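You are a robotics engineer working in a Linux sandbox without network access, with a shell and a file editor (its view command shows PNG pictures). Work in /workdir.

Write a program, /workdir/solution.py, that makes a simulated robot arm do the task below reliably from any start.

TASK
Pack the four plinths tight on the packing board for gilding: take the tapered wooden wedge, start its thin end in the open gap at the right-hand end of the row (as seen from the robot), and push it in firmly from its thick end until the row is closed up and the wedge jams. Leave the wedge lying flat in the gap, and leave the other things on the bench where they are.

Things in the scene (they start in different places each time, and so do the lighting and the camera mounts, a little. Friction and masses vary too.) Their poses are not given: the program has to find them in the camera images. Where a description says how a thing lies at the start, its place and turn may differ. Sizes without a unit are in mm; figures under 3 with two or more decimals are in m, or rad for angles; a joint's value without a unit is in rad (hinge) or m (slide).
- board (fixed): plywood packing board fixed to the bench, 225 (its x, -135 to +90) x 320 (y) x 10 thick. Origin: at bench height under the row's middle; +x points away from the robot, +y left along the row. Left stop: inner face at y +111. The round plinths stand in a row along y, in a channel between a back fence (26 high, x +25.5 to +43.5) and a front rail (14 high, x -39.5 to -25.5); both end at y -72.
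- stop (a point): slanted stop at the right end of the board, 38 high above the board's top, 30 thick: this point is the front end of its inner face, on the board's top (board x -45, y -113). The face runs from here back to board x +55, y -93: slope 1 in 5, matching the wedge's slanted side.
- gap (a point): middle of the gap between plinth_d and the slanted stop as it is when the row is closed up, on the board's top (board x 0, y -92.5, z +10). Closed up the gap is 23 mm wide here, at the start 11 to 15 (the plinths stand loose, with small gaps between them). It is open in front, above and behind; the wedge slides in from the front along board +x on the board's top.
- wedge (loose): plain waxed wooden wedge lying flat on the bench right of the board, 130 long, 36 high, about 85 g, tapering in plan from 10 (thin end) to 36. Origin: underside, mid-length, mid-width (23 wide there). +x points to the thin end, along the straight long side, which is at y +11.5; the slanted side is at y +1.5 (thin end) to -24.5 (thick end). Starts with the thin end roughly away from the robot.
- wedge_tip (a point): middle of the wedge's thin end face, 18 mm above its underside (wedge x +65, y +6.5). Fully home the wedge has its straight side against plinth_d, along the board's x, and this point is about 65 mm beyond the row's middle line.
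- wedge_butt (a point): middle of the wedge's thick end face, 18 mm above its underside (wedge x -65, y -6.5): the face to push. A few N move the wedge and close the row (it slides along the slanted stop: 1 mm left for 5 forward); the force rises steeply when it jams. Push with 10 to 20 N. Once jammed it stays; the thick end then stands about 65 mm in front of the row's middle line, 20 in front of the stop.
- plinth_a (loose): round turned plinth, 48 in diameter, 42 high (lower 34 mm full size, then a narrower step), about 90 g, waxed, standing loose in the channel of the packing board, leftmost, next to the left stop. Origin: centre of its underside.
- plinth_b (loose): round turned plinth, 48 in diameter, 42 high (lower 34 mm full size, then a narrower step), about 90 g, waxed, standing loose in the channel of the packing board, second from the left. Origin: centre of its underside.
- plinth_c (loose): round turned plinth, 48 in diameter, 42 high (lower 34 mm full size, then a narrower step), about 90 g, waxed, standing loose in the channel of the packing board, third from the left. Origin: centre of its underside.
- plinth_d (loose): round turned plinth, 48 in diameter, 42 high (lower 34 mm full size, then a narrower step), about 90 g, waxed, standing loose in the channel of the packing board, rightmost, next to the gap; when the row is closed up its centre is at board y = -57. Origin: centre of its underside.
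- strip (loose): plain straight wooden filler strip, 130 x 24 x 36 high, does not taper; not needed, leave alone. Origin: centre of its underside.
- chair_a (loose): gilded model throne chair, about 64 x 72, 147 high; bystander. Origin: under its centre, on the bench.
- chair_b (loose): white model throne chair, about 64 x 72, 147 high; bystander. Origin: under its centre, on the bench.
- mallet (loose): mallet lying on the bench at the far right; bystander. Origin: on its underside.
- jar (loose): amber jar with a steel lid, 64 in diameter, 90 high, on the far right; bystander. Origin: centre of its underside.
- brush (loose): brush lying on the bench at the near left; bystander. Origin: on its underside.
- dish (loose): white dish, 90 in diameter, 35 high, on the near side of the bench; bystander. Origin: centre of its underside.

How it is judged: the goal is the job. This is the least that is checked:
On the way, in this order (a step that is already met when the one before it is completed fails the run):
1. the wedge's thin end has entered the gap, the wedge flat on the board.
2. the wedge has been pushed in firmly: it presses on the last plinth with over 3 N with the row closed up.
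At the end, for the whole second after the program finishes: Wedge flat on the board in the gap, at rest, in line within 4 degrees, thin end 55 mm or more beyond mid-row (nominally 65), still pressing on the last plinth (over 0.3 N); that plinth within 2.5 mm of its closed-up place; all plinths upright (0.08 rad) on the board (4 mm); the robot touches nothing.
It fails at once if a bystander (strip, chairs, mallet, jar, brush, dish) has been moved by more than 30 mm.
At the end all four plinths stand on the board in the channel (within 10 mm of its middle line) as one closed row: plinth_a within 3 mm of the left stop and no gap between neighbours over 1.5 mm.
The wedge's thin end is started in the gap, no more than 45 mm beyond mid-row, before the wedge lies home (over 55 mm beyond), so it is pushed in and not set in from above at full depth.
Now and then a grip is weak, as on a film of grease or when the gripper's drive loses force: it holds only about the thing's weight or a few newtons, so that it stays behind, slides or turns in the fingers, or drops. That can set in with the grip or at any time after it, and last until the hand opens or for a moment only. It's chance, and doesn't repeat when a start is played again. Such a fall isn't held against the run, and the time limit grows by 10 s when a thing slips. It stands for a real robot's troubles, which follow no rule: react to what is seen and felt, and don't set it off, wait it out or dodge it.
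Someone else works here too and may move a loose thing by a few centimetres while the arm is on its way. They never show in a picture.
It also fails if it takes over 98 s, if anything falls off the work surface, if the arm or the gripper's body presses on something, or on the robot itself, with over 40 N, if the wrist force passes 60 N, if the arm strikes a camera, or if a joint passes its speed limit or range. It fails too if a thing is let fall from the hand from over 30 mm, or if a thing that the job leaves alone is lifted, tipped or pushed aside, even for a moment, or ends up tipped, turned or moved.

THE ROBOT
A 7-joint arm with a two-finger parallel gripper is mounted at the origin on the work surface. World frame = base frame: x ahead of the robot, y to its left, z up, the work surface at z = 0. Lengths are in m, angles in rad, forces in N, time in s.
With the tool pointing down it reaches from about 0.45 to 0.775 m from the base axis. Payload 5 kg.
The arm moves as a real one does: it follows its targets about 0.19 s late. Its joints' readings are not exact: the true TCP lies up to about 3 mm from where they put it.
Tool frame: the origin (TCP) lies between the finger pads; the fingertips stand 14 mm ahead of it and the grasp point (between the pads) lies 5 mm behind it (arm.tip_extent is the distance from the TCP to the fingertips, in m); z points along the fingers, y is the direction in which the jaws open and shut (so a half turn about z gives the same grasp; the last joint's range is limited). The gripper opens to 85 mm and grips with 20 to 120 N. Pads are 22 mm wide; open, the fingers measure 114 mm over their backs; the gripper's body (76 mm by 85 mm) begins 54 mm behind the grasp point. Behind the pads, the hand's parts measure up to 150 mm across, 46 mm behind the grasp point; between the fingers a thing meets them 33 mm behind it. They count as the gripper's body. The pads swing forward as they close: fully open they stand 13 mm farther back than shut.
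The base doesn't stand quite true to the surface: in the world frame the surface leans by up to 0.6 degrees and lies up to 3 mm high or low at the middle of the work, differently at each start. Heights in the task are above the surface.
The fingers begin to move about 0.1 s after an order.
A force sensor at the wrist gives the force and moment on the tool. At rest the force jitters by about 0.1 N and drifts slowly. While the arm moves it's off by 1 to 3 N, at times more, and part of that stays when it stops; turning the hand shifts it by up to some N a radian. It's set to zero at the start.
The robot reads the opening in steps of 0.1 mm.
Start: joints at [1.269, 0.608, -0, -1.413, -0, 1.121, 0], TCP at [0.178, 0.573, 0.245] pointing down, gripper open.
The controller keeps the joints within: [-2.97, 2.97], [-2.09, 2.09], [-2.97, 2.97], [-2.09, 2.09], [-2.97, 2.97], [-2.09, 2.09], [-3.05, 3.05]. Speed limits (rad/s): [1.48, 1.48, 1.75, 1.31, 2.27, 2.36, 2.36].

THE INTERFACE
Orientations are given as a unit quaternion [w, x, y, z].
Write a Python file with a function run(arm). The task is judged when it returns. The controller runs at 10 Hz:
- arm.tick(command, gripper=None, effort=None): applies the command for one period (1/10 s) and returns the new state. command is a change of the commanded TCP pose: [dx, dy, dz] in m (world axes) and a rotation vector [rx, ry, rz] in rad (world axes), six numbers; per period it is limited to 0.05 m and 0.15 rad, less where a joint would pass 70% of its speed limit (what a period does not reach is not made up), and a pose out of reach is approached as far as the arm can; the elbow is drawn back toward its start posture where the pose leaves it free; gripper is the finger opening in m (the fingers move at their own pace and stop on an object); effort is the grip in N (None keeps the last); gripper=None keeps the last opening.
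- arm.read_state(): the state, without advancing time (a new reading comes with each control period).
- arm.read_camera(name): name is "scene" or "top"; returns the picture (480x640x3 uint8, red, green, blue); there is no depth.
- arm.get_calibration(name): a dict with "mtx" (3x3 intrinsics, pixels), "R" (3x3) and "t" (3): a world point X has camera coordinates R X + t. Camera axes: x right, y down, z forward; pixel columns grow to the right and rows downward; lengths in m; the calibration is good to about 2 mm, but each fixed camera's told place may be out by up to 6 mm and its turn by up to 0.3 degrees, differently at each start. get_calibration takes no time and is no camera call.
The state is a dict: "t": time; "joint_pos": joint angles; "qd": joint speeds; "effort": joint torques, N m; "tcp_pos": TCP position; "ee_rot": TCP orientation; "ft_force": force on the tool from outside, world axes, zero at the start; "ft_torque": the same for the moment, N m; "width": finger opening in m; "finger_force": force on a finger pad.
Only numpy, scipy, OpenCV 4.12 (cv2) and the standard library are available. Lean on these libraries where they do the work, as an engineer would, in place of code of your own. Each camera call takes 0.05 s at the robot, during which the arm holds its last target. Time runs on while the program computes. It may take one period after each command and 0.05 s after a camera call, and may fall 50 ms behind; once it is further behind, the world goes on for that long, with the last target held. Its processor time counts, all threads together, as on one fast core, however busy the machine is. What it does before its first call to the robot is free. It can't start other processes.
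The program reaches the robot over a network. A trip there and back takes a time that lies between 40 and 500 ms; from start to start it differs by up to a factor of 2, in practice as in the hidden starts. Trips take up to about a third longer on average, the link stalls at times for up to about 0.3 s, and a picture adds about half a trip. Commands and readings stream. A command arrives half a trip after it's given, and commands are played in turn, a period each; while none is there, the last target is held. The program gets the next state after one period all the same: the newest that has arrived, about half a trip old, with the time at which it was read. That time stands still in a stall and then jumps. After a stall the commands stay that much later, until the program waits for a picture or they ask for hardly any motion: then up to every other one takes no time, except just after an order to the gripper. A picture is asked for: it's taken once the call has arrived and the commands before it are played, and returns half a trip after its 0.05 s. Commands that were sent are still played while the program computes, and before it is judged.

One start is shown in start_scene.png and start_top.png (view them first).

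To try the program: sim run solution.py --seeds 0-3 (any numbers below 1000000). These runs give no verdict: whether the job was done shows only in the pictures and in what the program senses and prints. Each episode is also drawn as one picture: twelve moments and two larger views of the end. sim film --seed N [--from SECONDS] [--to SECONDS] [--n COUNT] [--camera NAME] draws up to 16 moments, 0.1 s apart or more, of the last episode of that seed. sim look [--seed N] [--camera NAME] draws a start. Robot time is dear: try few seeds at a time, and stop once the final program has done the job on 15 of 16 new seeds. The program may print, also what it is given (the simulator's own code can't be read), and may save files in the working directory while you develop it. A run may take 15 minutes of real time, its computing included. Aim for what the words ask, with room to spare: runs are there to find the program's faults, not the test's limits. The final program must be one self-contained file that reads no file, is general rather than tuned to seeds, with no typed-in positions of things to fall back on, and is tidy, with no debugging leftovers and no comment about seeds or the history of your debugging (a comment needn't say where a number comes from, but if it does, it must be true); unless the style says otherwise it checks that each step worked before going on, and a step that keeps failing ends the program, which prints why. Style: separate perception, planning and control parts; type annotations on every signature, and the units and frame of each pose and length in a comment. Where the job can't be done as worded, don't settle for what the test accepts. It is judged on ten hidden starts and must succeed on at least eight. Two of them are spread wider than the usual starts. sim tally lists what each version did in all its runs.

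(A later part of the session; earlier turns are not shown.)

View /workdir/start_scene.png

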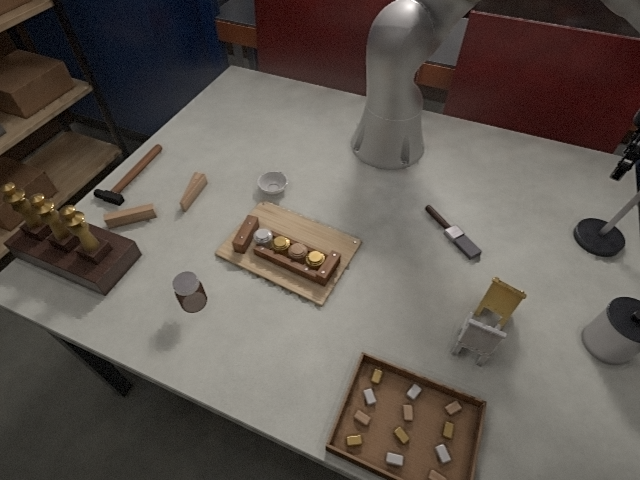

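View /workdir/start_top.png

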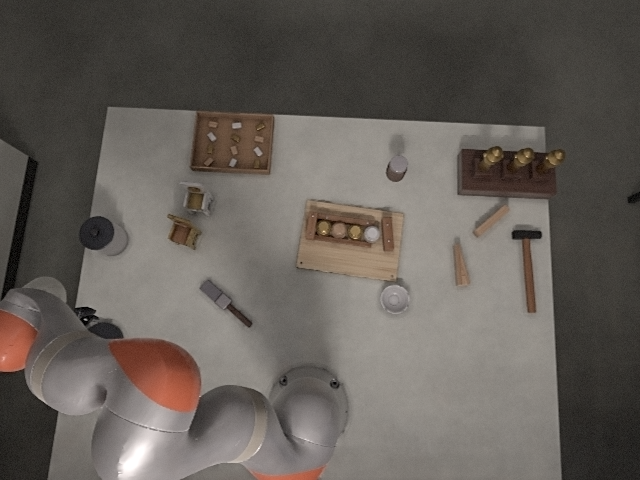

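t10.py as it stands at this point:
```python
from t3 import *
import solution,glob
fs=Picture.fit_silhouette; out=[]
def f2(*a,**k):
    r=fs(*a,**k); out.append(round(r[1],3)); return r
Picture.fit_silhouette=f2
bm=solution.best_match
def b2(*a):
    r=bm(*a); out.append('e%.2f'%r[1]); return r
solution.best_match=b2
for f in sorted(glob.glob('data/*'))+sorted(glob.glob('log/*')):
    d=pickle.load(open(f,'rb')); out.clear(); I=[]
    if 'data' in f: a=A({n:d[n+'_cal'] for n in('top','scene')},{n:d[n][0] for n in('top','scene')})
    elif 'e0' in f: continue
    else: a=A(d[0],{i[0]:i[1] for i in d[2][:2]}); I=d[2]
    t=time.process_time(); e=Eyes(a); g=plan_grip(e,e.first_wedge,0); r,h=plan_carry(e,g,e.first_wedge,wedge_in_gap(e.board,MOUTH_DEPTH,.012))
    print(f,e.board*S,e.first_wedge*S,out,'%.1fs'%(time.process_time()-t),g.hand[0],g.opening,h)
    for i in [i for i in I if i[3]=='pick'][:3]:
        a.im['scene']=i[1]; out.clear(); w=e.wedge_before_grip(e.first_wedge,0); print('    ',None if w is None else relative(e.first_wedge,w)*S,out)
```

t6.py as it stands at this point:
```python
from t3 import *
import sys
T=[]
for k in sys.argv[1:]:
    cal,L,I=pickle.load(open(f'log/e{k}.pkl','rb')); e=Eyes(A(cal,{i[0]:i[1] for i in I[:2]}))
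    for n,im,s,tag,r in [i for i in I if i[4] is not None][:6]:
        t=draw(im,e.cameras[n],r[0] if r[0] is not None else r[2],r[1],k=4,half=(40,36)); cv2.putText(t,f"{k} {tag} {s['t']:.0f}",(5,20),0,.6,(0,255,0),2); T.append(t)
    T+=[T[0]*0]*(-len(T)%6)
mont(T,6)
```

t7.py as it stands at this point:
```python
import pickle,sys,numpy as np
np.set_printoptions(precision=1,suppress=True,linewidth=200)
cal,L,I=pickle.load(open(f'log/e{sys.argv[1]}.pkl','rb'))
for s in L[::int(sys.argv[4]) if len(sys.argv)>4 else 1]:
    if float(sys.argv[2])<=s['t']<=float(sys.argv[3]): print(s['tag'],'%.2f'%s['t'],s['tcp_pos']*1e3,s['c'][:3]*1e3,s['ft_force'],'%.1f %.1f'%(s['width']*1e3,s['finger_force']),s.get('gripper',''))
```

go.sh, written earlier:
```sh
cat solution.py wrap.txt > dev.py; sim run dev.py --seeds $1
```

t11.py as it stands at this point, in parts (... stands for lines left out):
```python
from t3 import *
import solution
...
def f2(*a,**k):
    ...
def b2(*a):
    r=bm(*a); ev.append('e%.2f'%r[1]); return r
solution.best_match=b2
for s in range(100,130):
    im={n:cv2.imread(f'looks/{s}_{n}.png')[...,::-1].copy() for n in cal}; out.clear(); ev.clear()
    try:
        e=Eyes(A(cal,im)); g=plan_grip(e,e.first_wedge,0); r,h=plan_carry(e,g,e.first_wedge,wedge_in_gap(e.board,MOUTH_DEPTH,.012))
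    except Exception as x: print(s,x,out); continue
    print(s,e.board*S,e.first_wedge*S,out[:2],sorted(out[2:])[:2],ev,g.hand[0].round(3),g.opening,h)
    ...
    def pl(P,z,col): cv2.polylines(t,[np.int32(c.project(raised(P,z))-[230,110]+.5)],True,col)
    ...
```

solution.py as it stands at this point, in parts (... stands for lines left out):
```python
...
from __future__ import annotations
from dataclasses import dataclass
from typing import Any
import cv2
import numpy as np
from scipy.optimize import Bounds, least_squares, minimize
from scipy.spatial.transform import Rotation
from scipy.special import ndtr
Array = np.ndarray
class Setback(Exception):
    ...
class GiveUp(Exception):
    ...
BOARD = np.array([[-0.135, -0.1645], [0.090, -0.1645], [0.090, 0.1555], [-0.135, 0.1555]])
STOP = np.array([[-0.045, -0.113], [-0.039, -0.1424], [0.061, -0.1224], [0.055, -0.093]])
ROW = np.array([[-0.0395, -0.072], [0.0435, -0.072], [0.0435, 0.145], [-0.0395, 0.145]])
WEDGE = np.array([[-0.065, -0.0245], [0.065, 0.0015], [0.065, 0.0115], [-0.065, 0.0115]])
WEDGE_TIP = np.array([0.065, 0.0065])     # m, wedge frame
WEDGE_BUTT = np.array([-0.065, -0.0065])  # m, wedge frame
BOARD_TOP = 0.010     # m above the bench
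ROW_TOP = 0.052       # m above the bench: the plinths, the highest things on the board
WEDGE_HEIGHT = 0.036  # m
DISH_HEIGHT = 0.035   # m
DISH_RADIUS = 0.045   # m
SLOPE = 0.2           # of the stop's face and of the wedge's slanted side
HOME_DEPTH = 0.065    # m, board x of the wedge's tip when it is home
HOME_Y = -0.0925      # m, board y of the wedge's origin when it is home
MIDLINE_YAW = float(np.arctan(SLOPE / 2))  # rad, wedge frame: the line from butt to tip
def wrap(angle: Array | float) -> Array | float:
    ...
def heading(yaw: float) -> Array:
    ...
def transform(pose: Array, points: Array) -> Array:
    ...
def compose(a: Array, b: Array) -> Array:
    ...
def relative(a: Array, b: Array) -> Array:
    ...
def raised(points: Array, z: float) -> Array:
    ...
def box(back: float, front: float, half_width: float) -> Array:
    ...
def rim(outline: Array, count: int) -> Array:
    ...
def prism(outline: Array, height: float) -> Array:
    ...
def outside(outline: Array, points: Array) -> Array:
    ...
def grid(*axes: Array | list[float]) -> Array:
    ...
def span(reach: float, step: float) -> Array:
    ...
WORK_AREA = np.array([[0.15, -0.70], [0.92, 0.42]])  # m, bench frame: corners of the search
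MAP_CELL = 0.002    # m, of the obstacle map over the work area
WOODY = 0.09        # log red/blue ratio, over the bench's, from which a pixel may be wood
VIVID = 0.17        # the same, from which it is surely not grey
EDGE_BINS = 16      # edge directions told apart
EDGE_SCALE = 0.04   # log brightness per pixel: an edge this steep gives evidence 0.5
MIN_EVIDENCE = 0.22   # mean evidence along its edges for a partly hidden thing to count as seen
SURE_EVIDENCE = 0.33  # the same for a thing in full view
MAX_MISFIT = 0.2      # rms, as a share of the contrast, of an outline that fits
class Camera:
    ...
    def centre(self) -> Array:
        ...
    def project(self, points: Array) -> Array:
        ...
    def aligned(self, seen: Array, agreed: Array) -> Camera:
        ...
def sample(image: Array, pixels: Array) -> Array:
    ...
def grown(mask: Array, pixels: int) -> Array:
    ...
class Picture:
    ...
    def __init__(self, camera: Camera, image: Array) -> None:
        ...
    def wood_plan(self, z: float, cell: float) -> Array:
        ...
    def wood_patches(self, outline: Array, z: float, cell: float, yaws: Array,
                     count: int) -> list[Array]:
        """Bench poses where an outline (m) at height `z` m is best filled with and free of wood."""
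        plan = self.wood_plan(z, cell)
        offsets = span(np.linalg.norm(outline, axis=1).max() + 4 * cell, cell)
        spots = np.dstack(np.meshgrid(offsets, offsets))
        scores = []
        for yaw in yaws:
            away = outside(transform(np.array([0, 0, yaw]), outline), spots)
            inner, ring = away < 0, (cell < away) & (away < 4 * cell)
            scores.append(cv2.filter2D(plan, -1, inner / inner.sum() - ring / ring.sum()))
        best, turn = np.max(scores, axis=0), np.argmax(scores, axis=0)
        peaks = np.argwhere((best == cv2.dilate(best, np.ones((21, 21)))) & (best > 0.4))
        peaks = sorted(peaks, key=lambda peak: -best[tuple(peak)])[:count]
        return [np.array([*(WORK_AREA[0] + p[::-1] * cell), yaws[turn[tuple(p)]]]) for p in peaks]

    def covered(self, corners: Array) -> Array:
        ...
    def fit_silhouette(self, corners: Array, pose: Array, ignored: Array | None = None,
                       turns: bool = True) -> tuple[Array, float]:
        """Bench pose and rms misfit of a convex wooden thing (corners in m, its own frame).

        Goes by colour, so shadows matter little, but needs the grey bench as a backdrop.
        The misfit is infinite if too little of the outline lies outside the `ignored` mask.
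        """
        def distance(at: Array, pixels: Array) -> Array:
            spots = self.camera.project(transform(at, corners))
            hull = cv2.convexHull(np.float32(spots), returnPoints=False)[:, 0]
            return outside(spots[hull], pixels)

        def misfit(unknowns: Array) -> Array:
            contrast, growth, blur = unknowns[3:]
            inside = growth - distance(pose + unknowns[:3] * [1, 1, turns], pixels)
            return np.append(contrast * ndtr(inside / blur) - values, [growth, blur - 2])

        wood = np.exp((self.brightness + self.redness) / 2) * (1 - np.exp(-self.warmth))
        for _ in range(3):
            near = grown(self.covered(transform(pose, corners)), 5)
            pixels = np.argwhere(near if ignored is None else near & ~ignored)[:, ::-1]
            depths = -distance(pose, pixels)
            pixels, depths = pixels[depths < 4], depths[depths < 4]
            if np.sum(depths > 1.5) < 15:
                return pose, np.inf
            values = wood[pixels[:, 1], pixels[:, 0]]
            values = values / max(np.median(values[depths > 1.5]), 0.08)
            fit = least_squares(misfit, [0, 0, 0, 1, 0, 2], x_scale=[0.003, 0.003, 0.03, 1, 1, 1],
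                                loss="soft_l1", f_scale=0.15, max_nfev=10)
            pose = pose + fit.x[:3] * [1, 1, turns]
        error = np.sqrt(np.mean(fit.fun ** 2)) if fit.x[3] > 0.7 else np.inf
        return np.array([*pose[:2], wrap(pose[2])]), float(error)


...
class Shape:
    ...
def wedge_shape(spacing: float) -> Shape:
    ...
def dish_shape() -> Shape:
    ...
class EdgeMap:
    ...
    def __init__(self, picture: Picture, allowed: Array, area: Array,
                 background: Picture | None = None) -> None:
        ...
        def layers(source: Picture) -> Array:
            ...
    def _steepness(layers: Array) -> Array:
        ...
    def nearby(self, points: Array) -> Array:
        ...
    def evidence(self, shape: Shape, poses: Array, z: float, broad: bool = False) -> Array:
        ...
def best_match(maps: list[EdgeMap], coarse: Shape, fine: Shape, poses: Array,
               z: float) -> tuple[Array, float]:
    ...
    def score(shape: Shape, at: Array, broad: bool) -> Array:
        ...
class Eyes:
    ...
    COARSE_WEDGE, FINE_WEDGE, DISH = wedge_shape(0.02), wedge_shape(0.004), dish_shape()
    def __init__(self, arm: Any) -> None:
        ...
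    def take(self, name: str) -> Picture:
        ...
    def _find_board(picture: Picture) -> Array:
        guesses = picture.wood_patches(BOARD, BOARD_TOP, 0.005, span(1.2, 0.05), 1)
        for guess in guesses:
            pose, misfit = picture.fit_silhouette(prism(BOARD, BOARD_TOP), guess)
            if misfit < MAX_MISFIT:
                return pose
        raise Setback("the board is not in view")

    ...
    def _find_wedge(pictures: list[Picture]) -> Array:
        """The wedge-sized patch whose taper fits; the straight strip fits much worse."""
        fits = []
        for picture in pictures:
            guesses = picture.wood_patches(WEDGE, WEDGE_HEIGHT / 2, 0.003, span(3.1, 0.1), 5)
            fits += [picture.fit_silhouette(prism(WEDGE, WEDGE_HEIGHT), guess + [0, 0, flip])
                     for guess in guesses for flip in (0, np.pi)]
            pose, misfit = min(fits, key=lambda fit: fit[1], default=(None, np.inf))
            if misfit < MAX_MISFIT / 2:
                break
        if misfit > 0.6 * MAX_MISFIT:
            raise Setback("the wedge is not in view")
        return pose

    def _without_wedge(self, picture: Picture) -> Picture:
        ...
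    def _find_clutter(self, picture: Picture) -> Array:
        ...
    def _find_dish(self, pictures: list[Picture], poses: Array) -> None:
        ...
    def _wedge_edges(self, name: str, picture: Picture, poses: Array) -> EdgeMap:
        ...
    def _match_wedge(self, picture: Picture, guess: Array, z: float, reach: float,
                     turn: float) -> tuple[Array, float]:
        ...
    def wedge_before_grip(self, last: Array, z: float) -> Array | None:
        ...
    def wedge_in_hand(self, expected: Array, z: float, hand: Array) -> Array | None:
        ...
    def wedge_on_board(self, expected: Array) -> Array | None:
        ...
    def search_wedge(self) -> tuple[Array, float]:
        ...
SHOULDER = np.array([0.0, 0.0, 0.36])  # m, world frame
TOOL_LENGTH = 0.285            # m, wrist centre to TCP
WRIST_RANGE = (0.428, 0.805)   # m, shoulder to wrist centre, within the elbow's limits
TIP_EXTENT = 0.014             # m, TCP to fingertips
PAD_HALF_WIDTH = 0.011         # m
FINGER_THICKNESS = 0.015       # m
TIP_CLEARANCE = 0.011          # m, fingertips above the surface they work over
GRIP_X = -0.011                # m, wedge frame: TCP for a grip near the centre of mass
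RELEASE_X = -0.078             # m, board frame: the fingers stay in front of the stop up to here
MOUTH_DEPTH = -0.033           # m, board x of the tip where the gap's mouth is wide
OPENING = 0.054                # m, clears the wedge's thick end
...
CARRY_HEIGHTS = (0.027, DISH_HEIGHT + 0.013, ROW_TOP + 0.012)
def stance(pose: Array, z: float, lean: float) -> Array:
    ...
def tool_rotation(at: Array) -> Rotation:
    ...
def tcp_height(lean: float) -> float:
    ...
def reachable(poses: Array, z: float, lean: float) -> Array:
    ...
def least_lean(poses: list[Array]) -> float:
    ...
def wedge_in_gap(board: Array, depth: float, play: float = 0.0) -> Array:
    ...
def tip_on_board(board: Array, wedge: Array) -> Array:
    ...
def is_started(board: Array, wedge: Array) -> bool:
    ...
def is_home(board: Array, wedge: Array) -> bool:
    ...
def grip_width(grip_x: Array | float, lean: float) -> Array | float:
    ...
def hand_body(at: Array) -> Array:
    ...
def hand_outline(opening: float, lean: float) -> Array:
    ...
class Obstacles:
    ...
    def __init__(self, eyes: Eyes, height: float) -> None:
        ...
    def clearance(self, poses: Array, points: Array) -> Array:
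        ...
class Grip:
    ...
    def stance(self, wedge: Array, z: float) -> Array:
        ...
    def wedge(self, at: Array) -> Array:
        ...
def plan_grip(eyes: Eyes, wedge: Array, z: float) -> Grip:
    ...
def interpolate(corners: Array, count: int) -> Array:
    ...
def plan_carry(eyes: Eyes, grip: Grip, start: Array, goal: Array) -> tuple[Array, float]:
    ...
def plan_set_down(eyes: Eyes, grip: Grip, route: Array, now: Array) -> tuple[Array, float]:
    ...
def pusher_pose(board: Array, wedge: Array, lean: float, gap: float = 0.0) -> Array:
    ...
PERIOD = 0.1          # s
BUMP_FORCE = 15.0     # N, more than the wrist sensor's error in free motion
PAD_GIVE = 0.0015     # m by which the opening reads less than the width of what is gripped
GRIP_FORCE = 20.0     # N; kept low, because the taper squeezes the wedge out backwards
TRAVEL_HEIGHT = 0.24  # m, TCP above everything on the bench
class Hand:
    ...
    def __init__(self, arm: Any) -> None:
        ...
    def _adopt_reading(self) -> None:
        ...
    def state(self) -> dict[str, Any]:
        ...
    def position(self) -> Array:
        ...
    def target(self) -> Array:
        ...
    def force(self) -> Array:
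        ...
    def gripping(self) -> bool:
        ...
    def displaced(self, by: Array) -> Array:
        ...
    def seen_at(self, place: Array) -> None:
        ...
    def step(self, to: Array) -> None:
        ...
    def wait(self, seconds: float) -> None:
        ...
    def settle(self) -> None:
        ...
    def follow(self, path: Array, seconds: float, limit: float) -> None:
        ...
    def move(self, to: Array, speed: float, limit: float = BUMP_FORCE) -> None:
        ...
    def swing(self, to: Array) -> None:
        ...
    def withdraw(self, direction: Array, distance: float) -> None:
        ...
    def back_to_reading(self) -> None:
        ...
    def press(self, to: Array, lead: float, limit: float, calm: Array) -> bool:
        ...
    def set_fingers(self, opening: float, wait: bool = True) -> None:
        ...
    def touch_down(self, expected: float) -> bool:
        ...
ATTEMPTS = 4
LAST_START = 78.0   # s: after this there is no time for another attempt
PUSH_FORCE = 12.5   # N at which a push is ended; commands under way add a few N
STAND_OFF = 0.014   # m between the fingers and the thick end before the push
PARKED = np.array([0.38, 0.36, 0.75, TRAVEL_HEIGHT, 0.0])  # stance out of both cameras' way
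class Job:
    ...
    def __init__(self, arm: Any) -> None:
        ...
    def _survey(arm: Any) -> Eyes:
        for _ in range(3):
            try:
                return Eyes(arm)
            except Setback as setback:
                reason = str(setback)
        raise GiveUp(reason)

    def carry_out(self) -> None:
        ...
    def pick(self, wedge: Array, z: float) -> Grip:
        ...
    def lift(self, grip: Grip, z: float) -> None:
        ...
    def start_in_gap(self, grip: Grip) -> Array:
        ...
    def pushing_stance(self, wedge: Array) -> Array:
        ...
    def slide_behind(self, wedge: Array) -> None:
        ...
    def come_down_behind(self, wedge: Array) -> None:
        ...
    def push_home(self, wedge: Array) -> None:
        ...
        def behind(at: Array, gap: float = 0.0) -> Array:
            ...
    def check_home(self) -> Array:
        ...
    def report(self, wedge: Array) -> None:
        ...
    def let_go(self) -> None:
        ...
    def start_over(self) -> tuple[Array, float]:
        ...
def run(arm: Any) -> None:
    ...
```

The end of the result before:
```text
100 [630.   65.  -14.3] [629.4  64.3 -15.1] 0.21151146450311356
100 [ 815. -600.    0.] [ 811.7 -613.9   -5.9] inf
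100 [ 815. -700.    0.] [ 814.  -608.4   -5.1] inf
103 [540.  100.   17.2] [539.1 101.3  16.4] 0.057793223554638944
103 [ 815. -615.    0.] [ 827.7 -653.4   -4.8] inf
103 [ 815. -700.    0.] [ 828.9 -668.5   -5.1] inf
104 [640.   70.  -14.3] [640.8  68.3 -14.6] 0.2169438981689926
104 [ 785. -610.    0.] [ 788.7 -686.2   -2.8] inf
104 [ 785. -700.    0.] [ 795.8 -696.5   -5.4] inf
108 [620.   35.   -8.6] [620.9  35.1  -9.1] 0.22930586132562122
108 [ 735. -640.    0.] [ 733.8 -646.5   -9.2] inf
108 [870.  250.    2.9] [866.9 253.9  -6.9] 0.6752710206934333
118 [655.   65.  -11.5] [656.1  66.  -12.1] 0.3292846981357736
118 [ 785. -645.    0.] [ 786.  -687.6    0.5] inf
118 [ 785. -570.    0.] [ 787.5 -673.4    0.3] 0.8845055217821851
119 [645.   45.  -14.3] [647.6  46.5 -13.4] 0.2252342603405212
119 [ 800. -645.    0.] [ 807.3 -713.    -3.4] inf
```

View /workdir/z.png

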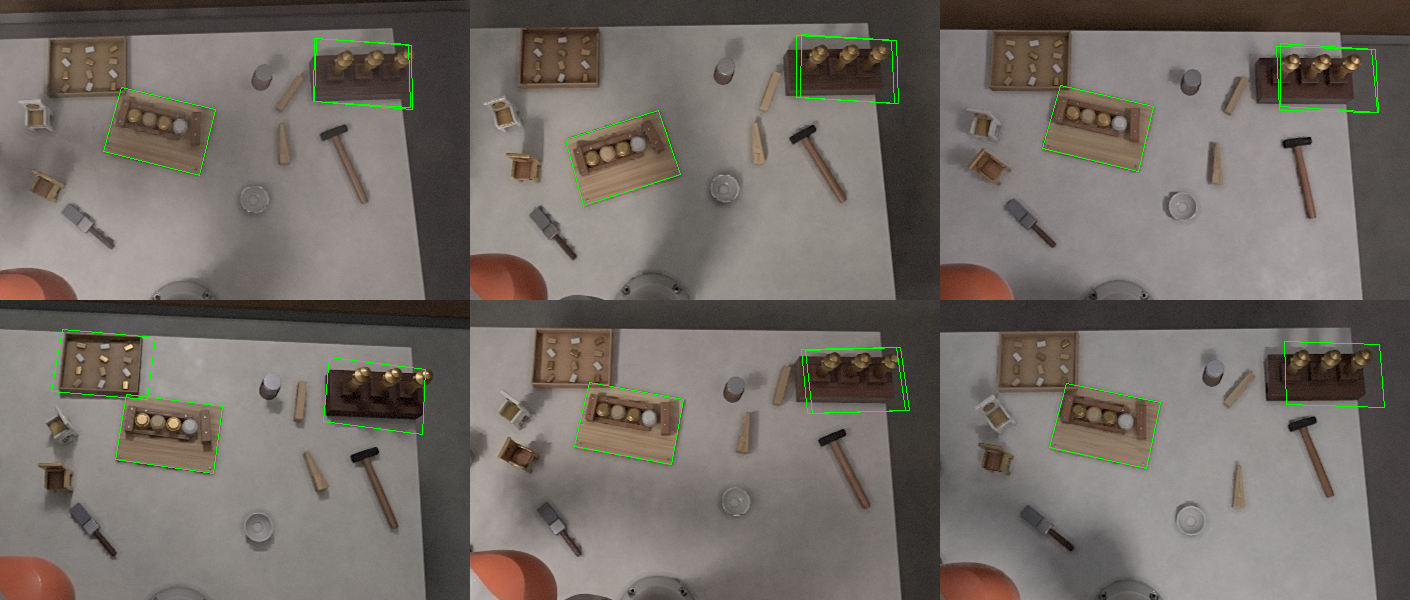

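```bash
cd /workdir; python3 - <<'E'
exec(open('ed.py').read())
between('''        """Bench poses where an outline''',"        best, turn =",'''        """Bench poses where the wood in view best matches an outline (m) at height `z` m."""
        plan = self.wood_plan(z, cell)
        offsets = span(np.linalg.norm(outline, axis=1).max() + 0.02, cell)
        spots = np.dstack(np.meshgrid(offsets, offsets))
        scores = []
        for yaw in yaws:
            away = outside(transform(np.array([0, 0, yaw]), outline), spots)
            template, window = ndtr(-(away - 0.004) / 0.005), np.float32(away < 0.02)
            template = (template - np.average(template, weights=window)) * window
            mean, power = (cv2.filter2D(p, -1, window / window.sum()) for p in (plan, plan ** 2))
            spread = np.sqrt((power - mean ** 2 + 0.005) * window.sum()) * np.linalg.norm(template)
            scores.append(cv2.filter2D(plan, -1, template) / spread)  # normalised correlation
''')
between("        guesses = picture.wood_patches(BOARD","            if misfit < MAX_MISFIT:\n                return pose\n        raise",'''        corners = prism(BOARD, BOARD_TOP)
        for guess in picture.wood_patches(BOARD, BOARD_TOP, 0.005, span(1.2, 0.05), 3):
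            beyond = ~grown(picture.covered(transform(guess, corners)), 5)
            neighbours = grown((picture.warmth > VIVID) & beyond, 8)
            pose, misfit = picture.fit_silhouette(corners, guess, neighbours)
''')
rep("span(3.1, 0.1), 5)","span(3.1, 0.13), 4)")
save()
E
sed -i 's/sorted(out\[2:\])\[:2\]/out[2:]/' t11.py; python3 t10.py | grep -v '^   ' | cut -c1-220; python3 t11.py
```

```text
data/s0.pkl [551.   -7.9  15.5] [ 611.5 -291.4   53.6] [0.057, 0.066, 0.128, 0.129, 0.059, 0.216, 0.28, 0.338, 0.275, 0.323, 'e0.49'] 3.1s -0.011 0.054 0.027
data/s1.pkl [552.9 -47.2 -16.7] [ 455.5 -304.7    9.6] [0.067, 0.085, 0.072, 0.218, 0.13, 0.139, 0.296, 0.337, 0.301, 0.334, 'e0.48'] 2.9s -0.011 0.054 0.048
data/s2.pkl [682.8 -61.6   3. ] [ 481.1 -389.2  -20. ] [0.056, 0.053, 0.082, 0.232, 0.128, 0.143, 0.285, 0.333, 0.321, 0.342, 'e0.45'] 2.8s -0.011 0.054 0.027
data/s3.pkl [553.4  10.7  -4.1] [ 458.  -329.6   -4.4] [0.052, 0.084, 0.055, 0.233, 0.133, 0.131, 0.267, 0.325, 0.298, 0.325, 'e0.54'] 2.8s -0.011 0.054 0.048
data/s4.pkl [525.5  82.5  -9.3] [ 441.6 -287.1   -8.1] [0.06, 0.042, 0.062, 0.234, 0.132, 0.137, 0.306, 0.342, 0.313, 0.313, 'e0.45'] 2.8s -0.011 0.054 0.048
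data/s5.pkl [662.5 -21.8   9.6] [ 416.1 -278.8   25.1] [0.068, 0.083, 0.138, 0.141, 0.083, 0.223, 0.292, 0.33, 0.293, 0.324, 'e0.59'] 3.0s -0.011 0.046 0.027
data/s6.pkl [580.3 107.9 -12.1] [ 442.9 -268.6   57.3] [0.072, 0.07, 0.06, 0.223, 0.129, 0.135, 0.268, 0.312, 0.294, 0.304, 'e0.43'] 2.8s -0.011 0.054 0.027
data/s7.pkl [474.6  -6.7 -11.2] [ 436.8 -318.1   45.3] [0.059, 0.065, 0.063, 0.221, 0.145, 0.141, 0.319, 0.348, 0.28, 0.327, 'e0.55'] 2.8s -0.011 0.054 0.048
data/s8.pkl [581.1  23.5  12.6] [ 564.2 -386.5   24.7] [0.051, 0.061, 0.069, 0.219, 0.334, 0.341, 0.294, 0.321, 0.296, 0.302, 'e0.49'] 2.8s -0.011 0.054 0.027
log/e1.pkl [474.6  -6.7 -11.2] [ 436.9 -317.9   45.3] [0.059, 0.066, 0.065, 0.222, 0.144, 0.142, 0.33, 0.341, 0.279, 0.336, 'e0.56'] 2.8s -0.011 0.054 0.048
log/e2.pkl [662.5 -21.8   9.6] [ 416.  -278.8   25.1] [0.068, 0.083, 0.136, 0.143, 0.084, 0.223, 0.298, 0.316, 0.287, 0.325, 'e0.58'] 2.8s -0.011 0.046 0.027
log/e3.pkl [552.9 -47.2 -16.7] [ 455.3 -304.7    9.4] [0.067, 0.084, 0.072, 0.218, 0.131, 0.14, 0.288, 0.333, 0.307, 0.325, 'e0.48'] 2.8s -0.011 0.054 0.048
log/e4.pkl [474.6  -6.7 -11.2] [ 436.9 -317.9   45.3] [0.059, 0.066, 0.065, 0.222, 0.144, 0.142, 0.33, 0.341, 0.279, 0.336, 'e0.56'] 2.8s -0.011 0.054 0.048
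log/e5.pkl [558.3 134.1   0.6] [ 423.  -350.8  -23.8] [0.056, 0.085, 0.072, 0.238, 0.132, 0.135, 0.262, 0.343, 0.294, 0.347, 'e0.52'] 2.8s -0.011 0.054 0.027
log/e6.pkl [624.1  61.7 -14.2] [ 494.6 -306.7   -6.8] [0.059, 0.072, 0.067, 0.245, 0.174, 0.173, 0.291, 0.335, 0.269, 0.301, 'e0.44'] 2.6s -0.011 0.054 0.027
100 [631.7  63.1 -13.3] [ 569.1 -334.4   -2.1] [0.08, 0.108] [0.077, 0.227, 0.125, 0.139, 0.283, 0.333, 0.286, 0.315] ['e0.45'] -0.011 0.054 0.027
101 [ 687.4 -104.8   -0.3] [ 395.2 -283.1  -23.3] [0.061, 0.094] [0.086, 0.235, 0.138, 0.139, 0.271, 0.32, 0.276, 0.333] ['e0.38'] -0.011 0.054 0.027
102 [573.8  47.8  -5.1] [ 543.2 -286.    -5.9] [0.053, 0.063] [0.085, 0.247, 0.13, 0.142, 0.268, 0.337, 0.319, 0.313] ['e0.44'] -0.011 0.054 0.027
103 [528.1  98.1  17. ] [ 549.4 -346.8   -3.3] [0.058, 0.084] [0.068, 0.227, 0.138, 0.148, 0.296, 0.338, 0.274, 0.33] ['e0.51'] -0.011 0.054 0.027
104 [618.4  70.7 -13.5] [ 475.5 -306.4   -7. ] [0.048, 0.067] [0.076, 0.228, 0.134, 0.14, 0.292, 0.326, 0.276, 0.31] ['e0.51'] -0.011 0.054 0.027
105 [591.8 -31.5  11.6] [ 522.1 -299.9   24. ] [0.054, 0.05] [0.061, 0.23, 0.279, 0.331, 0.327, 0.326, 0.231, 0.209] ['e0.37'] -0.011 0.054 0.027
106 [542.8 121.9  11.1] [ 522.2 -383.1    9.5] [0.063, 0.084] [0.133, 0.136, 0.08, 0.236, 0.25, 0.315, 0.314, 0.323] ['e0.54'] -0.011 0.054 0.027
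107 [541.1  24.2   8.3] [ 567.6 -311.8   -0.3] [0.058, 0.08] [0.053, 0.255, 0.118, 0.128, 0.263, 0.324, 0.307, 0.306] ['e0.50'] -0.011 0.054 0.027
108 [623.4  56.8  -7.8] [ 474.  -407.    15.6] [0.061, 0.075] [0.063, 0.237, 0.128, 0.153, 0.285, 0.33, 0.306, 0.339] ['e0.39'] -0.011 0.054 0.027
109 [679.1  16.6  -4.6] [ 523.6 -460.2   37.4] [0.048, 0.086] [0.051, 0.208, 0.13, 0.136, 0.285, 0.339, 0.311, 0.313] ['e0.48'] -0.011 0.054 0.027
110 [620.9  42.4   0. ] [ 505.5 -279.8   20.5] [0.046, 0.075] [0.08, 0.231, 0.135, 0.144, 0.28, 0.331, 0.321, 0.33] ['e0.48'] -0.011 0.054 0.027
111 [648.3 -52.6   6.4] [ 475.1 -305.9   22.9] [0.058, 0.083] [0.085, 0.217, 0.144, 0.138, 0.302, 0.335, 0.283, 0.35] ['e0.48'] -0.011 0.054 0.027
112 [519.2 113.8  -6.4] [ 386.6 -357.4  -28.6] [0.075, 0.056] [0.068, 0.223, 0.126, 0.136, 0.274, 0.336, 0.328, 0.329] ['e0.55'] -0.011 0.054 0.027
113 [610.6   1.5   1.4] [ 504.4 -331.2   27. ] [0.073, 0.097] [0.062, 0.213, 0.283, 0.348, 0.324, 0.326, 0.275, 0.33] ['e0.43'] -0.011 0.054 0.027
114 [516.9 107.   -9.6] [ 370.2 -320.2   11. ] [0.062, 0.07] [0.065, 0.231, 0.138, 0.137, 0.272, 0.319, 0.32, 0.313] ['e0.42'] -0.011 0.054 0.048
115 [608.5 194.7  17.1] [ 503.4 -358.3   -0.7] [0.076, 0.121] [0.058, 0.25, 0.131, 0.167, 0.295, 0.334, 0.291, 0.343] ['e0.35'] -0.011 0.054 0.027
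116 [533.4 -23.2  16.3] [ 425.1 -371.8   31.8] [0.064, 0.12] [0.06, 0.211, 0.312, 0.354, 0.145, 0.148, 0.279, 0.294] ['e0.44'] -0.011 0.054 0.048
117 [597.4 -36.9  -4.5] [ 459.8 -354.    35. ] [0.056, 0.076] [0.123, 0.166, 0.073, 0.223, 0.29, 0.339, 0.308, 0.321] ['e0.45'] -0.011 0.054 0.027
118 [643.4  89.8 -12. ] [ 576.9 -282.9  -17.2] [0.068, 0.094] [0.071, 0.231, 0.259, 0.337, 0.16, 0.175, 0.326, 0.346] ['e0.51'] -0.011 0.054 0.027
119 [635.1  74.7 -13.3] [ 399.8 -343.2   -9.1] [0.049, 0.119] [0.05, 0.236, 0.121, 0.137, 0.291, 0.344, 0.324, 0.332] ['e0.50'] -0.011 0.054 0.027
120 [544.5  17.2   8. ] [ 520.4 -349.5   10. ] [0.056, 0.102] [0.066, 0.244, 0.142, 0.154, 0.294, 0.322, 0.302, 0.322] ['e0.49'] -0.011 0.054 0.027
121 [508.6  96.2   2. ] [ 505.4 -301.    -2.3] [0.061, 0.063] [0.067, 0.242, 0.136, 0.145, 0.275, 0.347, 0.299, 0.311] ['e0.41'] -0.011 0.054 0.027
122 [646.5 -64.9 -10.4] [ 589.3 -301.4   26.2] [0.061, 0.063] [0.069, 0.214, 0.138, 0.156, 0.282, 0.334, 0.302, 0.284] ['e0.47'] -0.023 0.054 0.027
123 [563.7  61.3  -8.2] [ 477.3 -319.4   30.2] [0.061, 0.062] [0.054, 0.223, 0.287, 0.348, 0.322, 0.341, 0.216, 0.265] ['e0.51'] -0.011 0.054 0.027
124 [519.3  78.9   6.4] [ 413.3 -328.8    0.8] [0.053, 0.109] [0.073, 0.237, 0.3, 0.345, 0.32, 0.355, 0.212, 0.209] ['e0.47'] -0.011 0.054 0.048
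125 [548.1  63.2  16.8] [ 441.7 -351.1   19.6] [0.054, 0.098] [0.066, 0.216, 0.132, 0.138, 0.299, 0.334, 0.282, 0.313] ['e0.48'] -0.011 0.054 0.027
126 [499.4 121.4  15.6] [ 459.  -314.8   46.3] [0.057, 0.111] [0.07, 0.234, 0.149, 0.142, 0.266, 0.329, 0.312, 0.313] ['e0.46'] -0.011 0.054 0.027
127 [ 669.1 -100.7   15.8] [ 449.6 -416.4   -6.1] [0.06, 0.062] [0.057, 0.24, 0.153, 0.151, 0.29, 0.333, 0.3, 0.319] ['e0.41'] -0.011 0.054 0.027
128 [481.7  57.7  14.3] [ 473.7 -329.8  -18.8] [0.062, 0.098] [0.079, 0.25, 0.141, 0.143, 0.321, 0.317, 0.274, 0.332] ['e0.52'] -0.011 0.054 0.048
129 [489.2 106.6  12.5] [ 514.7 -269.3   -7.9] [0.055, 0.082] [0.085, 0.244, 0.136, 0.133, 0.329, 0.331, 0.28, 0.332] ['e0.47'] -0.011 0.054 0.027
```

```bash
cd /workdir; sed -i 's/0.6 \* MAX_MISFIT/0.55 * MAX_MISFIT/' solution.py; sh go.sh 21-24
```

```text
seed 21: ran (49.73 s, 2.82 s of it while the program computed)
  peaks (forces smoothed over 0.04 s; joint_speed as a share of its limit): {'wrist_N': 21.28, 'joint_speed': 0.44}
  printed:
      3.3 pick
          saw [0.4, 0.53] (array([0., 0., 0.]), array([  28.4, -374.1,    7.4]))
          grip [-0.0106 -0.0011  0.0997] lean 0.08 w 26.0 exp 27.5 board [ 0.624  0.062 -0.248]
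     12.8 lift
          saw [] (array([-0.3, -0.7,  0. ]), array([  27.9, -374.9,    7.4]))
          offset [0.  0.6]
     14.6 start_in_gap
     25.8 slide_behind
     28.0 push_home
          saw [0.43] (array([ 0.5,  3.2, -0.9]), array([ -1.8, -93.8,  -0.9]))
     47.4 check_home
          saw [0.45] (array([ 4.5,  0.7, -0.1]), array([ 69.5, -85.3,  -0.1]))
    Done: pushed with 18.1 N; the tip is 69.5 mm beyond mid-row and -0.1 degrees off line.
    log 9
seed 22: ran (47.02 s, 2.91 s of it while the program computed)
  peaks (forces smoothed over 0.04 s; joint_speed as a share of its limit): {'wrist_N': 19.59, 'joint_speed': 0.44}
  printed:
      3.1 pick
          saw [0.33, 0.46] (array([0., 0., 0.]), array([  15.2, -318.5,    6.5]))
          grip [-0.0148 -0.0015  0.0997] lean 0.08 w 26.9 exp 28.4 board [ 0.527 -0.068  0.09 ]
     13.0 lift
          saw [] (array([-5.5,  1.4,  0. ]), array([  13.3, -317. ,    6.5]))
          offset [ 0.6 -1.8]
     14.7 start_in_gap
     24.3 slide_behind
     26.3 push_home
          saw [0.38] (array([-2.7, -0.3, -0.5]), array([ -0.8, -96. ,  -0.5]))
     44.8 check_home
          saw [0.36] (array([6.7, 2.4, 0. ]), array([ 71.7, -83.6,   0. ]))
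    Done: pushed with 16.4 N; the tip is 71.7 mm beyond mid-row and 0.0 degrees off line.
    log 8
seed 23: ran (49.05 s, 3.15 s of it while the program computed)
  peaks (forces smoothed over 0.04 s; joint_speed as a share of its limit): {'wrist_N': 18.78, 'joint_speed': 0.43}; upsets: ['wedge was moved 27 mm at 6.5 s']
  printed:
      3.1 pick
          saw [0.41, 0.59, 0.23] (array([22.5, 15. , -0.1]), array([ 155.2, -334.8,    9.2]))
          saw [0.46, 0.57] (array([0., 0., 0.]), array([ 155.2, -334.8,    9.2]))
          grip [-0.0144 -0.0014  0.0997] lean 0.20 w 27.1 exp 28.6 board [ 0.533  0.062 -0.119]
     14.8 lift
          saw [] (array([-5.2, -3.8,  0. ]), array([ 154. , -338.5,    9.2]))
          offset [-0.5  3.2]
     16.4 start_in_gap
     26.9 slide_behind
     29.1 push_home
          saw [0.44] (array([ 0.7,  1.6, -0.6]), array([  2.1, -94.3,  -0.6]))
     46.9 check_home
          saw [0.48] (array([ 2. ,  0.2, -0.1]), array([ 67. , -86. ,  -0.1]))
    Done: pushed with 15.6 N; the tip is 67.0 mm beyond mid-row and -0.1 degrees off line.
    log 10
seed 24: ran (44.76 s, 3.12 s of it while the program computed)
  peaks (forces smoothed over 0.04 s; joint_speed as a share of its limit): {'wrist_N': 21.89, 'joint_speed': 0.44}; upsets: ['wedge was moved 35 mm at 6.4 s']
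  printed:
      3.0 pick
          saw [0.55, 0.54, 0.38] (array([-32.6,  -1.6,   1.8]), array([ -60.8, -249.2,   24.8]))
          saw [0.53, 0.58] (array([0., 0., 0.]), array([ -60.8, -249.2,   24.8]))
          grip [-0.009  -0.0009  0.0997] lean 0.08 w 25.7 exp 27.2 board [ 0.554 -0.014  0.008]
     14.0 lift
          saw [] (array([-4.1,  0.9,  0. ]), array([ -66.6, -251. ,   24.8]))
          offset [ 0.7 -1.1]
     15.6 start_in_gap
     23.0 slide_behind
     25.2 push_home
          saw [0.4] (array([ 8.5,  4.7, -5.7]), array([  4.9, -98.1,  -5.7]))
     42.7 check_home
          saw [0.4] (array([ 5.1,  1.4, -1. ]), array([ 70.2, -85.7,  -1. ]))
    Done: pushed with 18.6 N; the tip is 70.2 mm beyond mid-row and -1.0 degrees off line.
    log 7
seed 21 drawn, picture: /workdir/pics/film_20_21.png
seed 22 drawn, picture: /workdir/pics/film_20_22.png
seed 23 drawn, picture: /workdir/pics/film_20_23.png
seed 24 drawn, picture: /workdir/pics/film_20_24.png
4 run
```

```bash
cd /workdir; python3 t6.py 7 8 9 10; cat > t12.py <<'E'
import pickle,sys,numpy as np
for k in sys.argv[1:]:
    cal,L,I=pickle.load(open(f'log/e{k}.pkl','rb')); o=[]
    for tag in ('pick','start_in_gap','slide_behind','push_home'):
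        F=np.array([s['ft_force'] for s in L if s['tag']==tag]); 
        if tag=='pick': F=F[-20:]
        d=F-F[0]; i=np.linalg.norm(d,axis=1).argmax(); o.append(f'{tag} {d[i].round(1)}')
    print(k,*o)
E
python3 t12.py 7 8 9 10; python3 t7.py 7 36 43 2
```

View /workdir/z.png

```text
7 pick [-1.3 -0.2  5.4] start_in_gap [-1.8  0.5 19.9] slide_behind [ 0.1 -0.8  0.6] push_home [-18.8  -4.3  10.5]
8 pick [-2.2  1.3  7.3] start_in_gap [ 1.1  3.3 16.8] slide_behind [0.  1.  0.6] push_home [-16.4  -5.7   8.5]
9 pick [-0.7  0.6  4. ] start_in_gap [-3.4  0.5 16.6] slide_behind [-0.9 -0.3 -0.2] push_home [-18.7   1.4  10.4]
10 pick [-0.6  1.4  3.6] start_in_gap [-2.6 -0.1 21.3] slide_behind [-0.6 -0.9 -0.4] push_home [-16.2  -1.8   4.4]
push_home 36.14 [ 479.9 -115.7   35.8] [0.6 0.1 0. ] [0.9 1.4 0.5] 0.0 0.5 
push_home 36.31 [ 480.7 -115.6   35.8] [0.3 0.1 0. ] [0.8 1.2 0.7] 0.0 0.5 
push_home 36.53 [ 481.7 -115.3   35.8] [0.5 0.1 0. ] [-0.4  1.   1. ] 0.0 1.1 
push_home 36.74 [ 482.5 -115.2   35.8] [0.4 0.1 0. ] [-1.6  0.3  1.6] 0.0 1.8 
push_home 36.90 [ 483.1 -115.1   35.8] [0.2 0.  0. ] [-4.3 -0.4  2.7] 0.0 3.0 
push_home 37.14 [ 483.8 -114.9   35.8] [0.2 0.  0. ] [-6.6 -1.1  4.7] -0.0 4.4 
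push_home 37.33 [ 484.2 -114.8   35.8] [0.2 0.  0. ] [-7.6 -1.1  5.2] -0.0 4.9 
push_home 37.54 [ 484.4 -114.7   35.7] [0.1 0.  0. ] [-8.6 -1.2  5.2] 0.0 5.4 
push_home 37.73 [ 484.6 -114.7   35.7] [0. 0. 0.] [-10.7  -1.7   6.5] 0.0 6.5 
push_home 37.93 [ 484.7 -114.7   35.7] [0. 0. 0.] [-12.4  -2.1   7.7] 0.0 7.4 
push_home 38.13 [ 484.7 -114.7   35.7] [0. 0. 0.] [-13.1  -2.4   8.2] 0.0 7.7 
push_home 38.33 [ 484.7 -114.7   35.7] [0. 0. 0.] [-13.4  -2.8   8.3] 0.0 7.9 
push_home 38.51 [ 484.7 -114.7   35.7] [-1.7 -0.   0. ] [-13.2  -3.    7.7] -0.0 7.8 
push_home 38.73 [ 484.7 -114.7   35.7] [0. 0. 0.] [-9.4 -2.2  4.7] 0.0 5.7 
push_home 38.90 [ 484.1 -114.5   35.8] [0. 0. 0.] [1.9 1.9 0.1] 0.0 0.0 
push_home 39.14 [ 482.9 -114.5   35.8] [0. 0. 0.] [1.6 1.6 0.1] 0.0 0.0 
push_home 39.31 [ 482.8 -114.5   35.8] [0.9 0.2 0. ] [1.7 1.7 0. ] 0.0 0.0 
push_home 39.53 [ 483.  -114.4   35.8] [0. 0. 0.] [1.5 1.7 0.1] 0.0 0.0 
push_home 39.74 [ 484.3 -114.2   35.8] [0.7 0.1 0. ] [-2.4  0.6  1. ] 0.0 2.1 
push_home 39.93 [ 484.6 -114.1   35.7] [0. 0. 0.] [-8.9 -1.1  5.5] 0.0 5.5 
push_home 40.14 [ 484.9 -114.1   35.7] [0. 0. 0.] [-14.8  -2.3   9. ] -0.0 8.7 
push_home 40.33 [ 485.1 -114.    35.7] [0. 0. 0.] [-16.6  -2.5  10.2] -0.0 9.6 
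push_home 40.52 [ 485.1 -114.    35.7] [0. 0. 0.] [-16.8  -2.4  10.6] -0.0 9.7 
push_home 40.74 [ 485.1 -114.    35.7] [-1. -0.  0.] [-17.   -2.7  10.5] -0.0 9.8 
push_home 40.93 [ 485.1 -114.    35.7] [-3.9 -0.   0. ] [-16.6  -2.8  10.4] -0.0 9.6 
push_home 41.13 [ 484.5 -114.    35.7] [-2.9 -0.   0. ] [-0.2  0.6 -0.4] -0.0 1.1 
push_home 41.33 [ 479.3 -113.8   35.8] [0. 0. 0.] [2.  1.8 0.2] 0.0 0.0 
push_home 41.52 [ 473.7 -113.9   35.8] [0. 0. 0.] [ 1.6  1.6 -0. ] 0.0 0.0 
push_home 41.74 [ 471.4 -113.9   35.8] [0. 0. 2.] [ 1.6  1.6 -0.2] 0.0 0.0 
push_home 41.92 [ 471.2 -113.9   35.8] [0.  0.  9.3] [ 1.8  1.7 -0.1] 0.0 0.0 
push_home 42.12 [ 471.1 -113.9   38.7] [ 0.   0.  13.7] [ 1.5  1.7 -0.7] 0.0 0.0 
push_home 42.31 [ 471.1 -113.9   50.8] [ 0.   0.  13.7] [ 1.7  1.9 -0.5] 0.0 0.0 
push_home 42.53 [ 471.3 -113.9   77.1] [0.  0.  9.3] [ 1.4  2.3 -0.1] 0.0 0.0 
push_home 42.73 [ 471.4 -113.9  103.7] [0. 0. 2.] [0.9 1.4 0.2] 0.0 0.0 
check_home 42.92 [ 471.3 -114.   123.3] [0. 0. 0.] [1.5 2.  0.4] 0.0 0.0
```

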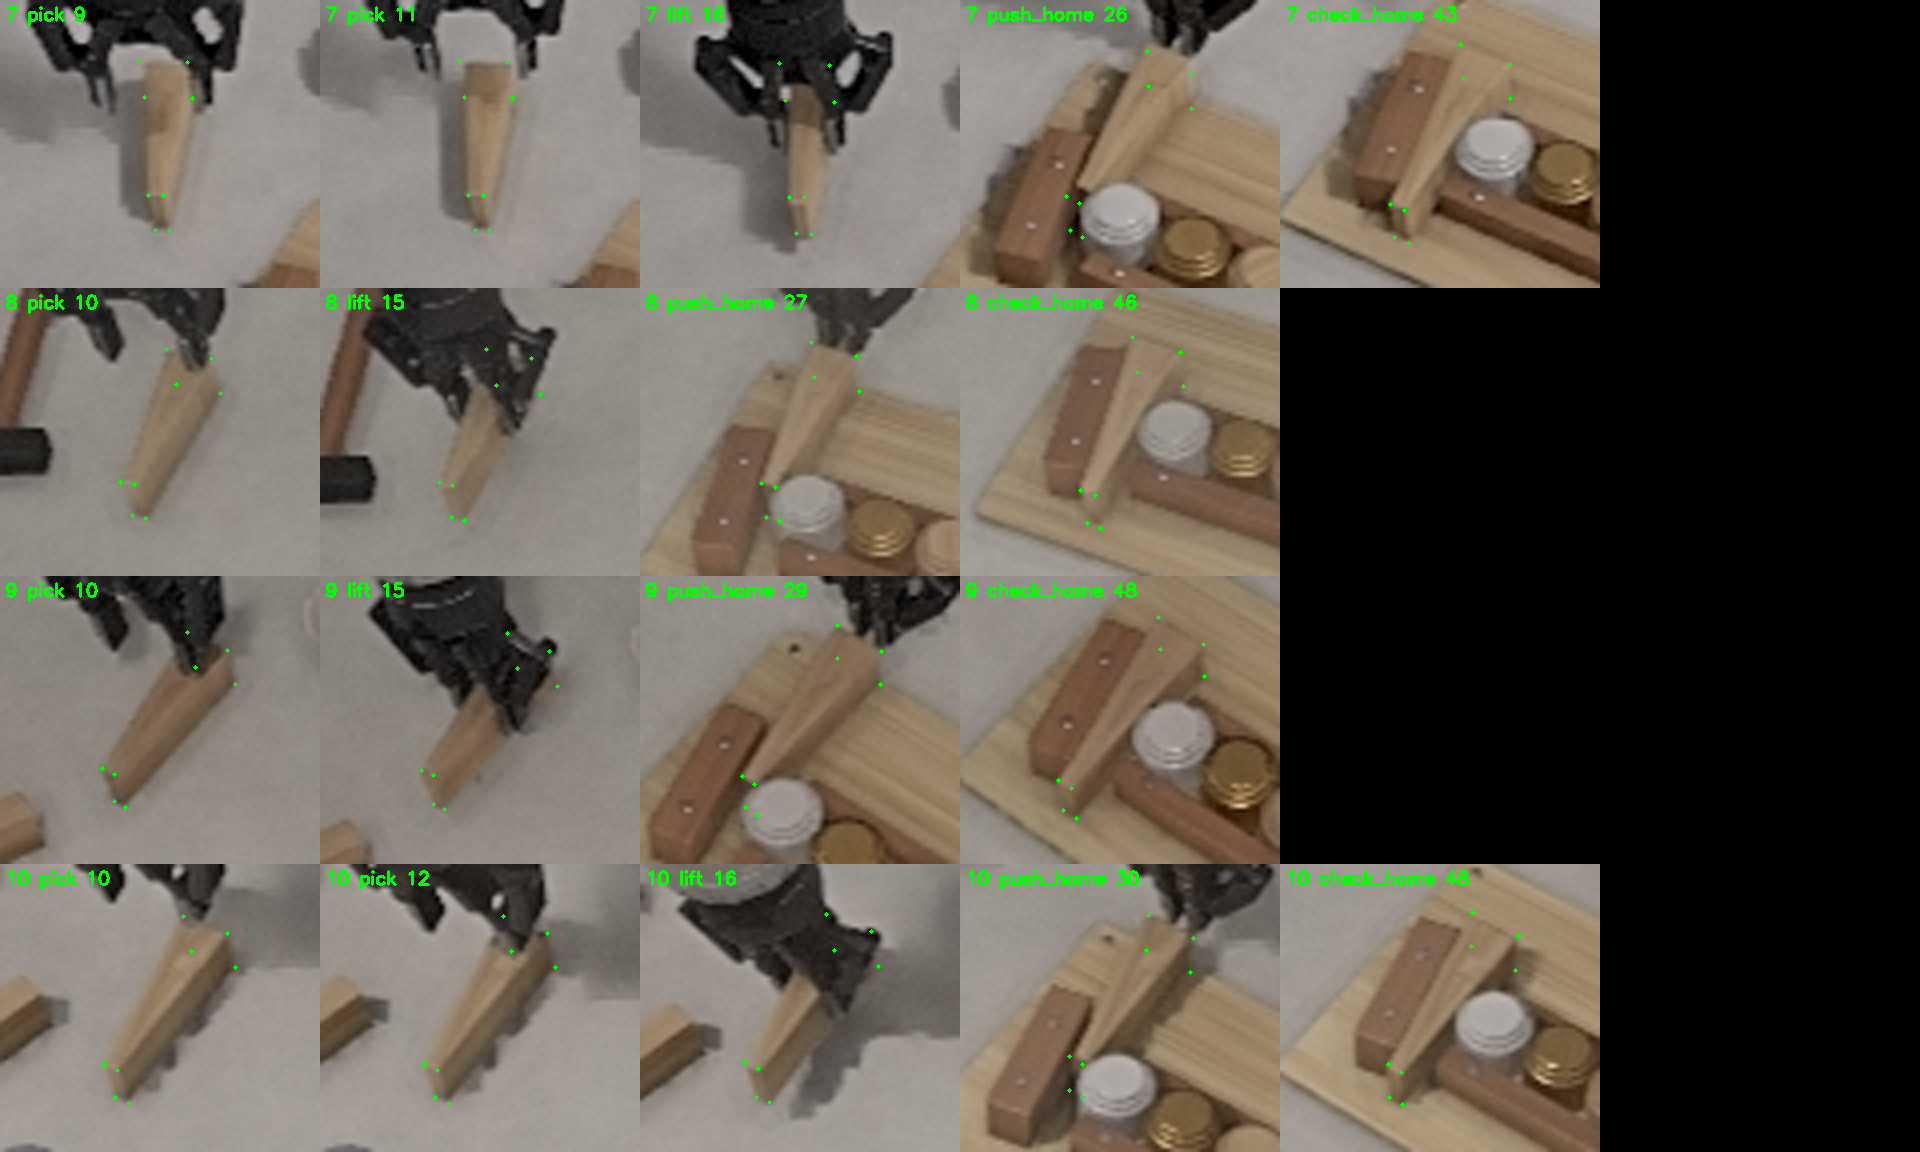

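```bash
cd /workdir; python3 - <<'E'
exec(open('ed.py').read())
rep('''        for _ in range(3):
            if not hand.press(too_far, 0.0028, PUSH''','''        for lead in (0.0028, 0.002, 0.002):
            if not hand.press(too_far, lead, PUSH''')
save()
E
cat > inj.txt <<'E'

_run2=run
def run(arm):
    st={'job':None,'done':False}
    f=Job.start_in_gap
    def g(self,grip): st['job']=self; return f(self,grip)
    Job.start_in_gap=g
    class Q:
        def __getattr__(s,n): return getattr(arm,n)
        def tick(s,c,**k):
            j=st['job']
            if j and not st['done'] and outside(BOARD,relative(j.board,j.hand.stance[:3])[:2])<EDGE:
                st['done']=True; k=dict(gripper=0.032); print('      INJECTED DROP',relative(j.board,j.hand.stance[:3]).round(3),j.hand.stance[3].round(3))
            return arm.tick(c,**k)
    _run2(Q())
E
for p in "21 0.06" "24 -0.012" "6 0.0"; do set -- $p; (cat solution.py wrap.txt inj.txt; echo "EDGE=$2") > devinj.py; sim run devinj.py --seeds $1; done
```

```text
seed 21: ran (67.28 s, 4.16 s of it while the program computed)
  peaks (forces smoothed over 0.04 s; joint_speed as a share of its limit): {'wrist_N': 18.38, 'joint_speed': 0.44}
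  printed:
      3.2 pick
          saw [0.39, 0.53] (array([0., 0., 0.]), array([  28.4, -374.1,    7.4]))
          grip [-0.0106 -0.0011  0.0997] lean 0.08 w 26.0 exp 27.5 board [ 0.624  0.062 -0.248]
     12.6 lift
          saw [] (array([-0.2, -0.7,  0. ]), array([  27.9, -374.9,    7.4]))
          offset [0.  0.6]
     14.4 start_in_gap
          INJECTED DROP [-0.088 -0.223 -0.852] 0.053
    Attempt 1, at 17.6 s: the wedge slipped in the fingers
     17.6 start_over
     17.6 let_go
          search [0.57, 0.52] [ -38.9 -274.9  -56.1] 0.0
     24.8 pick
          saw [0.17, 0.61] (array([0., 0., 0.]), array([ -38.9, -274.9,  -56.1]))
          grip [-0.0164 -0.0016  0.0997] lean 0.08 w 27.2 exp 28.7 board [ 0.624  0.062 -0.248]
     32.2 lift
          saw [] (array([-3.2,  6.2,  0. ]), array([ -32.1, -273. ,  -56.1]))
          offset [-5.8 -2.1]
     34.0 start_in_gap
     43.0 slide_behind
     45.1 push_home
          saw [0.44] (array([-4.5,  0.8,  3.2]), array([ -1.6, -90.4,   3.2]))
     64.9 check_home
          saw [0.45] (array([ 3.8,  0.7, -0.6]), array([ 68.9, -85.9,  -0.6]))
    Done: pushed with 16.0 N; the tip is 68.9 mm beyond mid-row and -0.6 degrees off line.
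    log 11
seed 21 drawn, picture: /workdir/pics/film_21_21.png
1 run
seed 24: ran (61.83 s, 4.52 s of it while the program computed)
  peaks (forces smoothed over 0.04 s; joint_speed as a share of its limit): {'wrist_N': 18.88, 'joint_speed': 0.44}; upsets: ['wedge was moved 35 mm at 6.4 s']
  printed:
      3.0 pick
          saw [0.55, 0.55, 0.37] (array([-32.8,  -1.6,   1.8]), array([ -60.9, -249.3,   24.8]))
          saw [0.52, 0.59] (array([0., 0., 0.]), array([ -60.9, -249.3,   24.8]))
          grip [-0.009  -0.0009  0.0997] lean 0.08 w 25.7 exp 27.2 board [ 0.554 -0.014  0.008]
     13.9 lift
          saw [] (array([-4. ,  0.9,  0. ]), array([ -66.7, -251.1,   24.8]))
          offset [ 0.7 -1.1]
     15.5 start_in_gap
          INJECTED DROP [-0.121 -0.112  0.278] 0.053
    Attempt 1, at 18.4 s: the wedge slipped in the fingers
     18.4 start_over
     18.4 let_go
          search [0.44, 0.42] [-67.5 -88.7  10. ] 0.0
     25.3 pick
          saw [0.14, 0.48, 0.46] (array([0., 0., 0.]), array([-67.5, -88.7,  10. ]))
          grip [-0.0143 -0.0014  0.0997] lean 0.08 w 26.8 exp 28.3 board [ 0.554 -0.014  0.008]
     32.5 lift
          offset [ 0.7 -1.1]
     33.7 start_in_gap
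     39.9 slide_behind
     42.0 push_home
          saw [0.45] (array([ 2.2,  2.3, -1.8]), array([  3.6, -95. ,  -1.8]))
     59.8 check_home
          saw [0.41] (array([ 4.7,  1.2, -1. ]), array([ 69.8, -85.8,  -1. ]))
    Done: pushed with 16.0 N; the tip is 69.8 mm beyond mid-row and -1.0 degrees off line.
    log 12
seed 24 drawn, picture: /workdir/pics/film_22_24.png
1 run
seed 6: ran (46.24 s, 6.32 s of it while the program computed)
  peaks (forces smoothed over 0.04 s; joint_speed as a share of its limit): {'wrist_N': 5.22, 'joint_speed': 0.43}
  printed:
      3.2 pick
          saw [0.58, 0.58] (array([0., 0., 0.]), array([-5.700e+00, -3.399e+02, -2.000e-01]))
          grip [-0.009  -0.0009  0.0997] lean 0.08 w 25.7 exp 27.2 board [ 0.553  0.011 -0.072]
     13.0 lift
          saw [] (array([ 1.4, -3.1,  0. ]), array([-6.200e+00, -3.432e+02, -2.000e-01]))
          offset [-0.1  3.2]
     15.0 start_in_gap
          INJECTED DROP [-0.128 -0.159  0.099] 0.074
    Attempt 1, at 18.3 s: the wedge slipped in the fingers
     18.3 start_over
     18.3 let_go
          search [0.48, 0.49] [ -81.5 -142.5   -2.6] 0.01
     25.5 pick
          saw [0.53, 0.43, 0.41] (array([0., 0., 0.]), array([ -81.5, -142.5,   -2.6]))
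    Attempt 2, at 30.5 s: there is no room for the fingers beside the wedge
     30.5 start_over
     30.5 let_go
          search [0.49, 0.49] [ -81.3 -142.6   -2.6] 0.01
     37.7 pick
    Attempt 3, at 37.7 s: there is no room for the fingers beside the wedge
     37.7 start_over
     37.7 let_go
          search [0.49, 0.49] [ -81.4 -143.1   -1.9] 0.0
     42.9 pick
    Attempt 4, at 42.9 s: there is no room for the fingers beside the wedge
     42.9 let_go
    Stopped: no attempts or time left; the last trouble was that there is no room for the fingers beside the wedge.
    log 13
seed 6 drawn, picture: /workdir/pics/film_23_6.png
1 run
```

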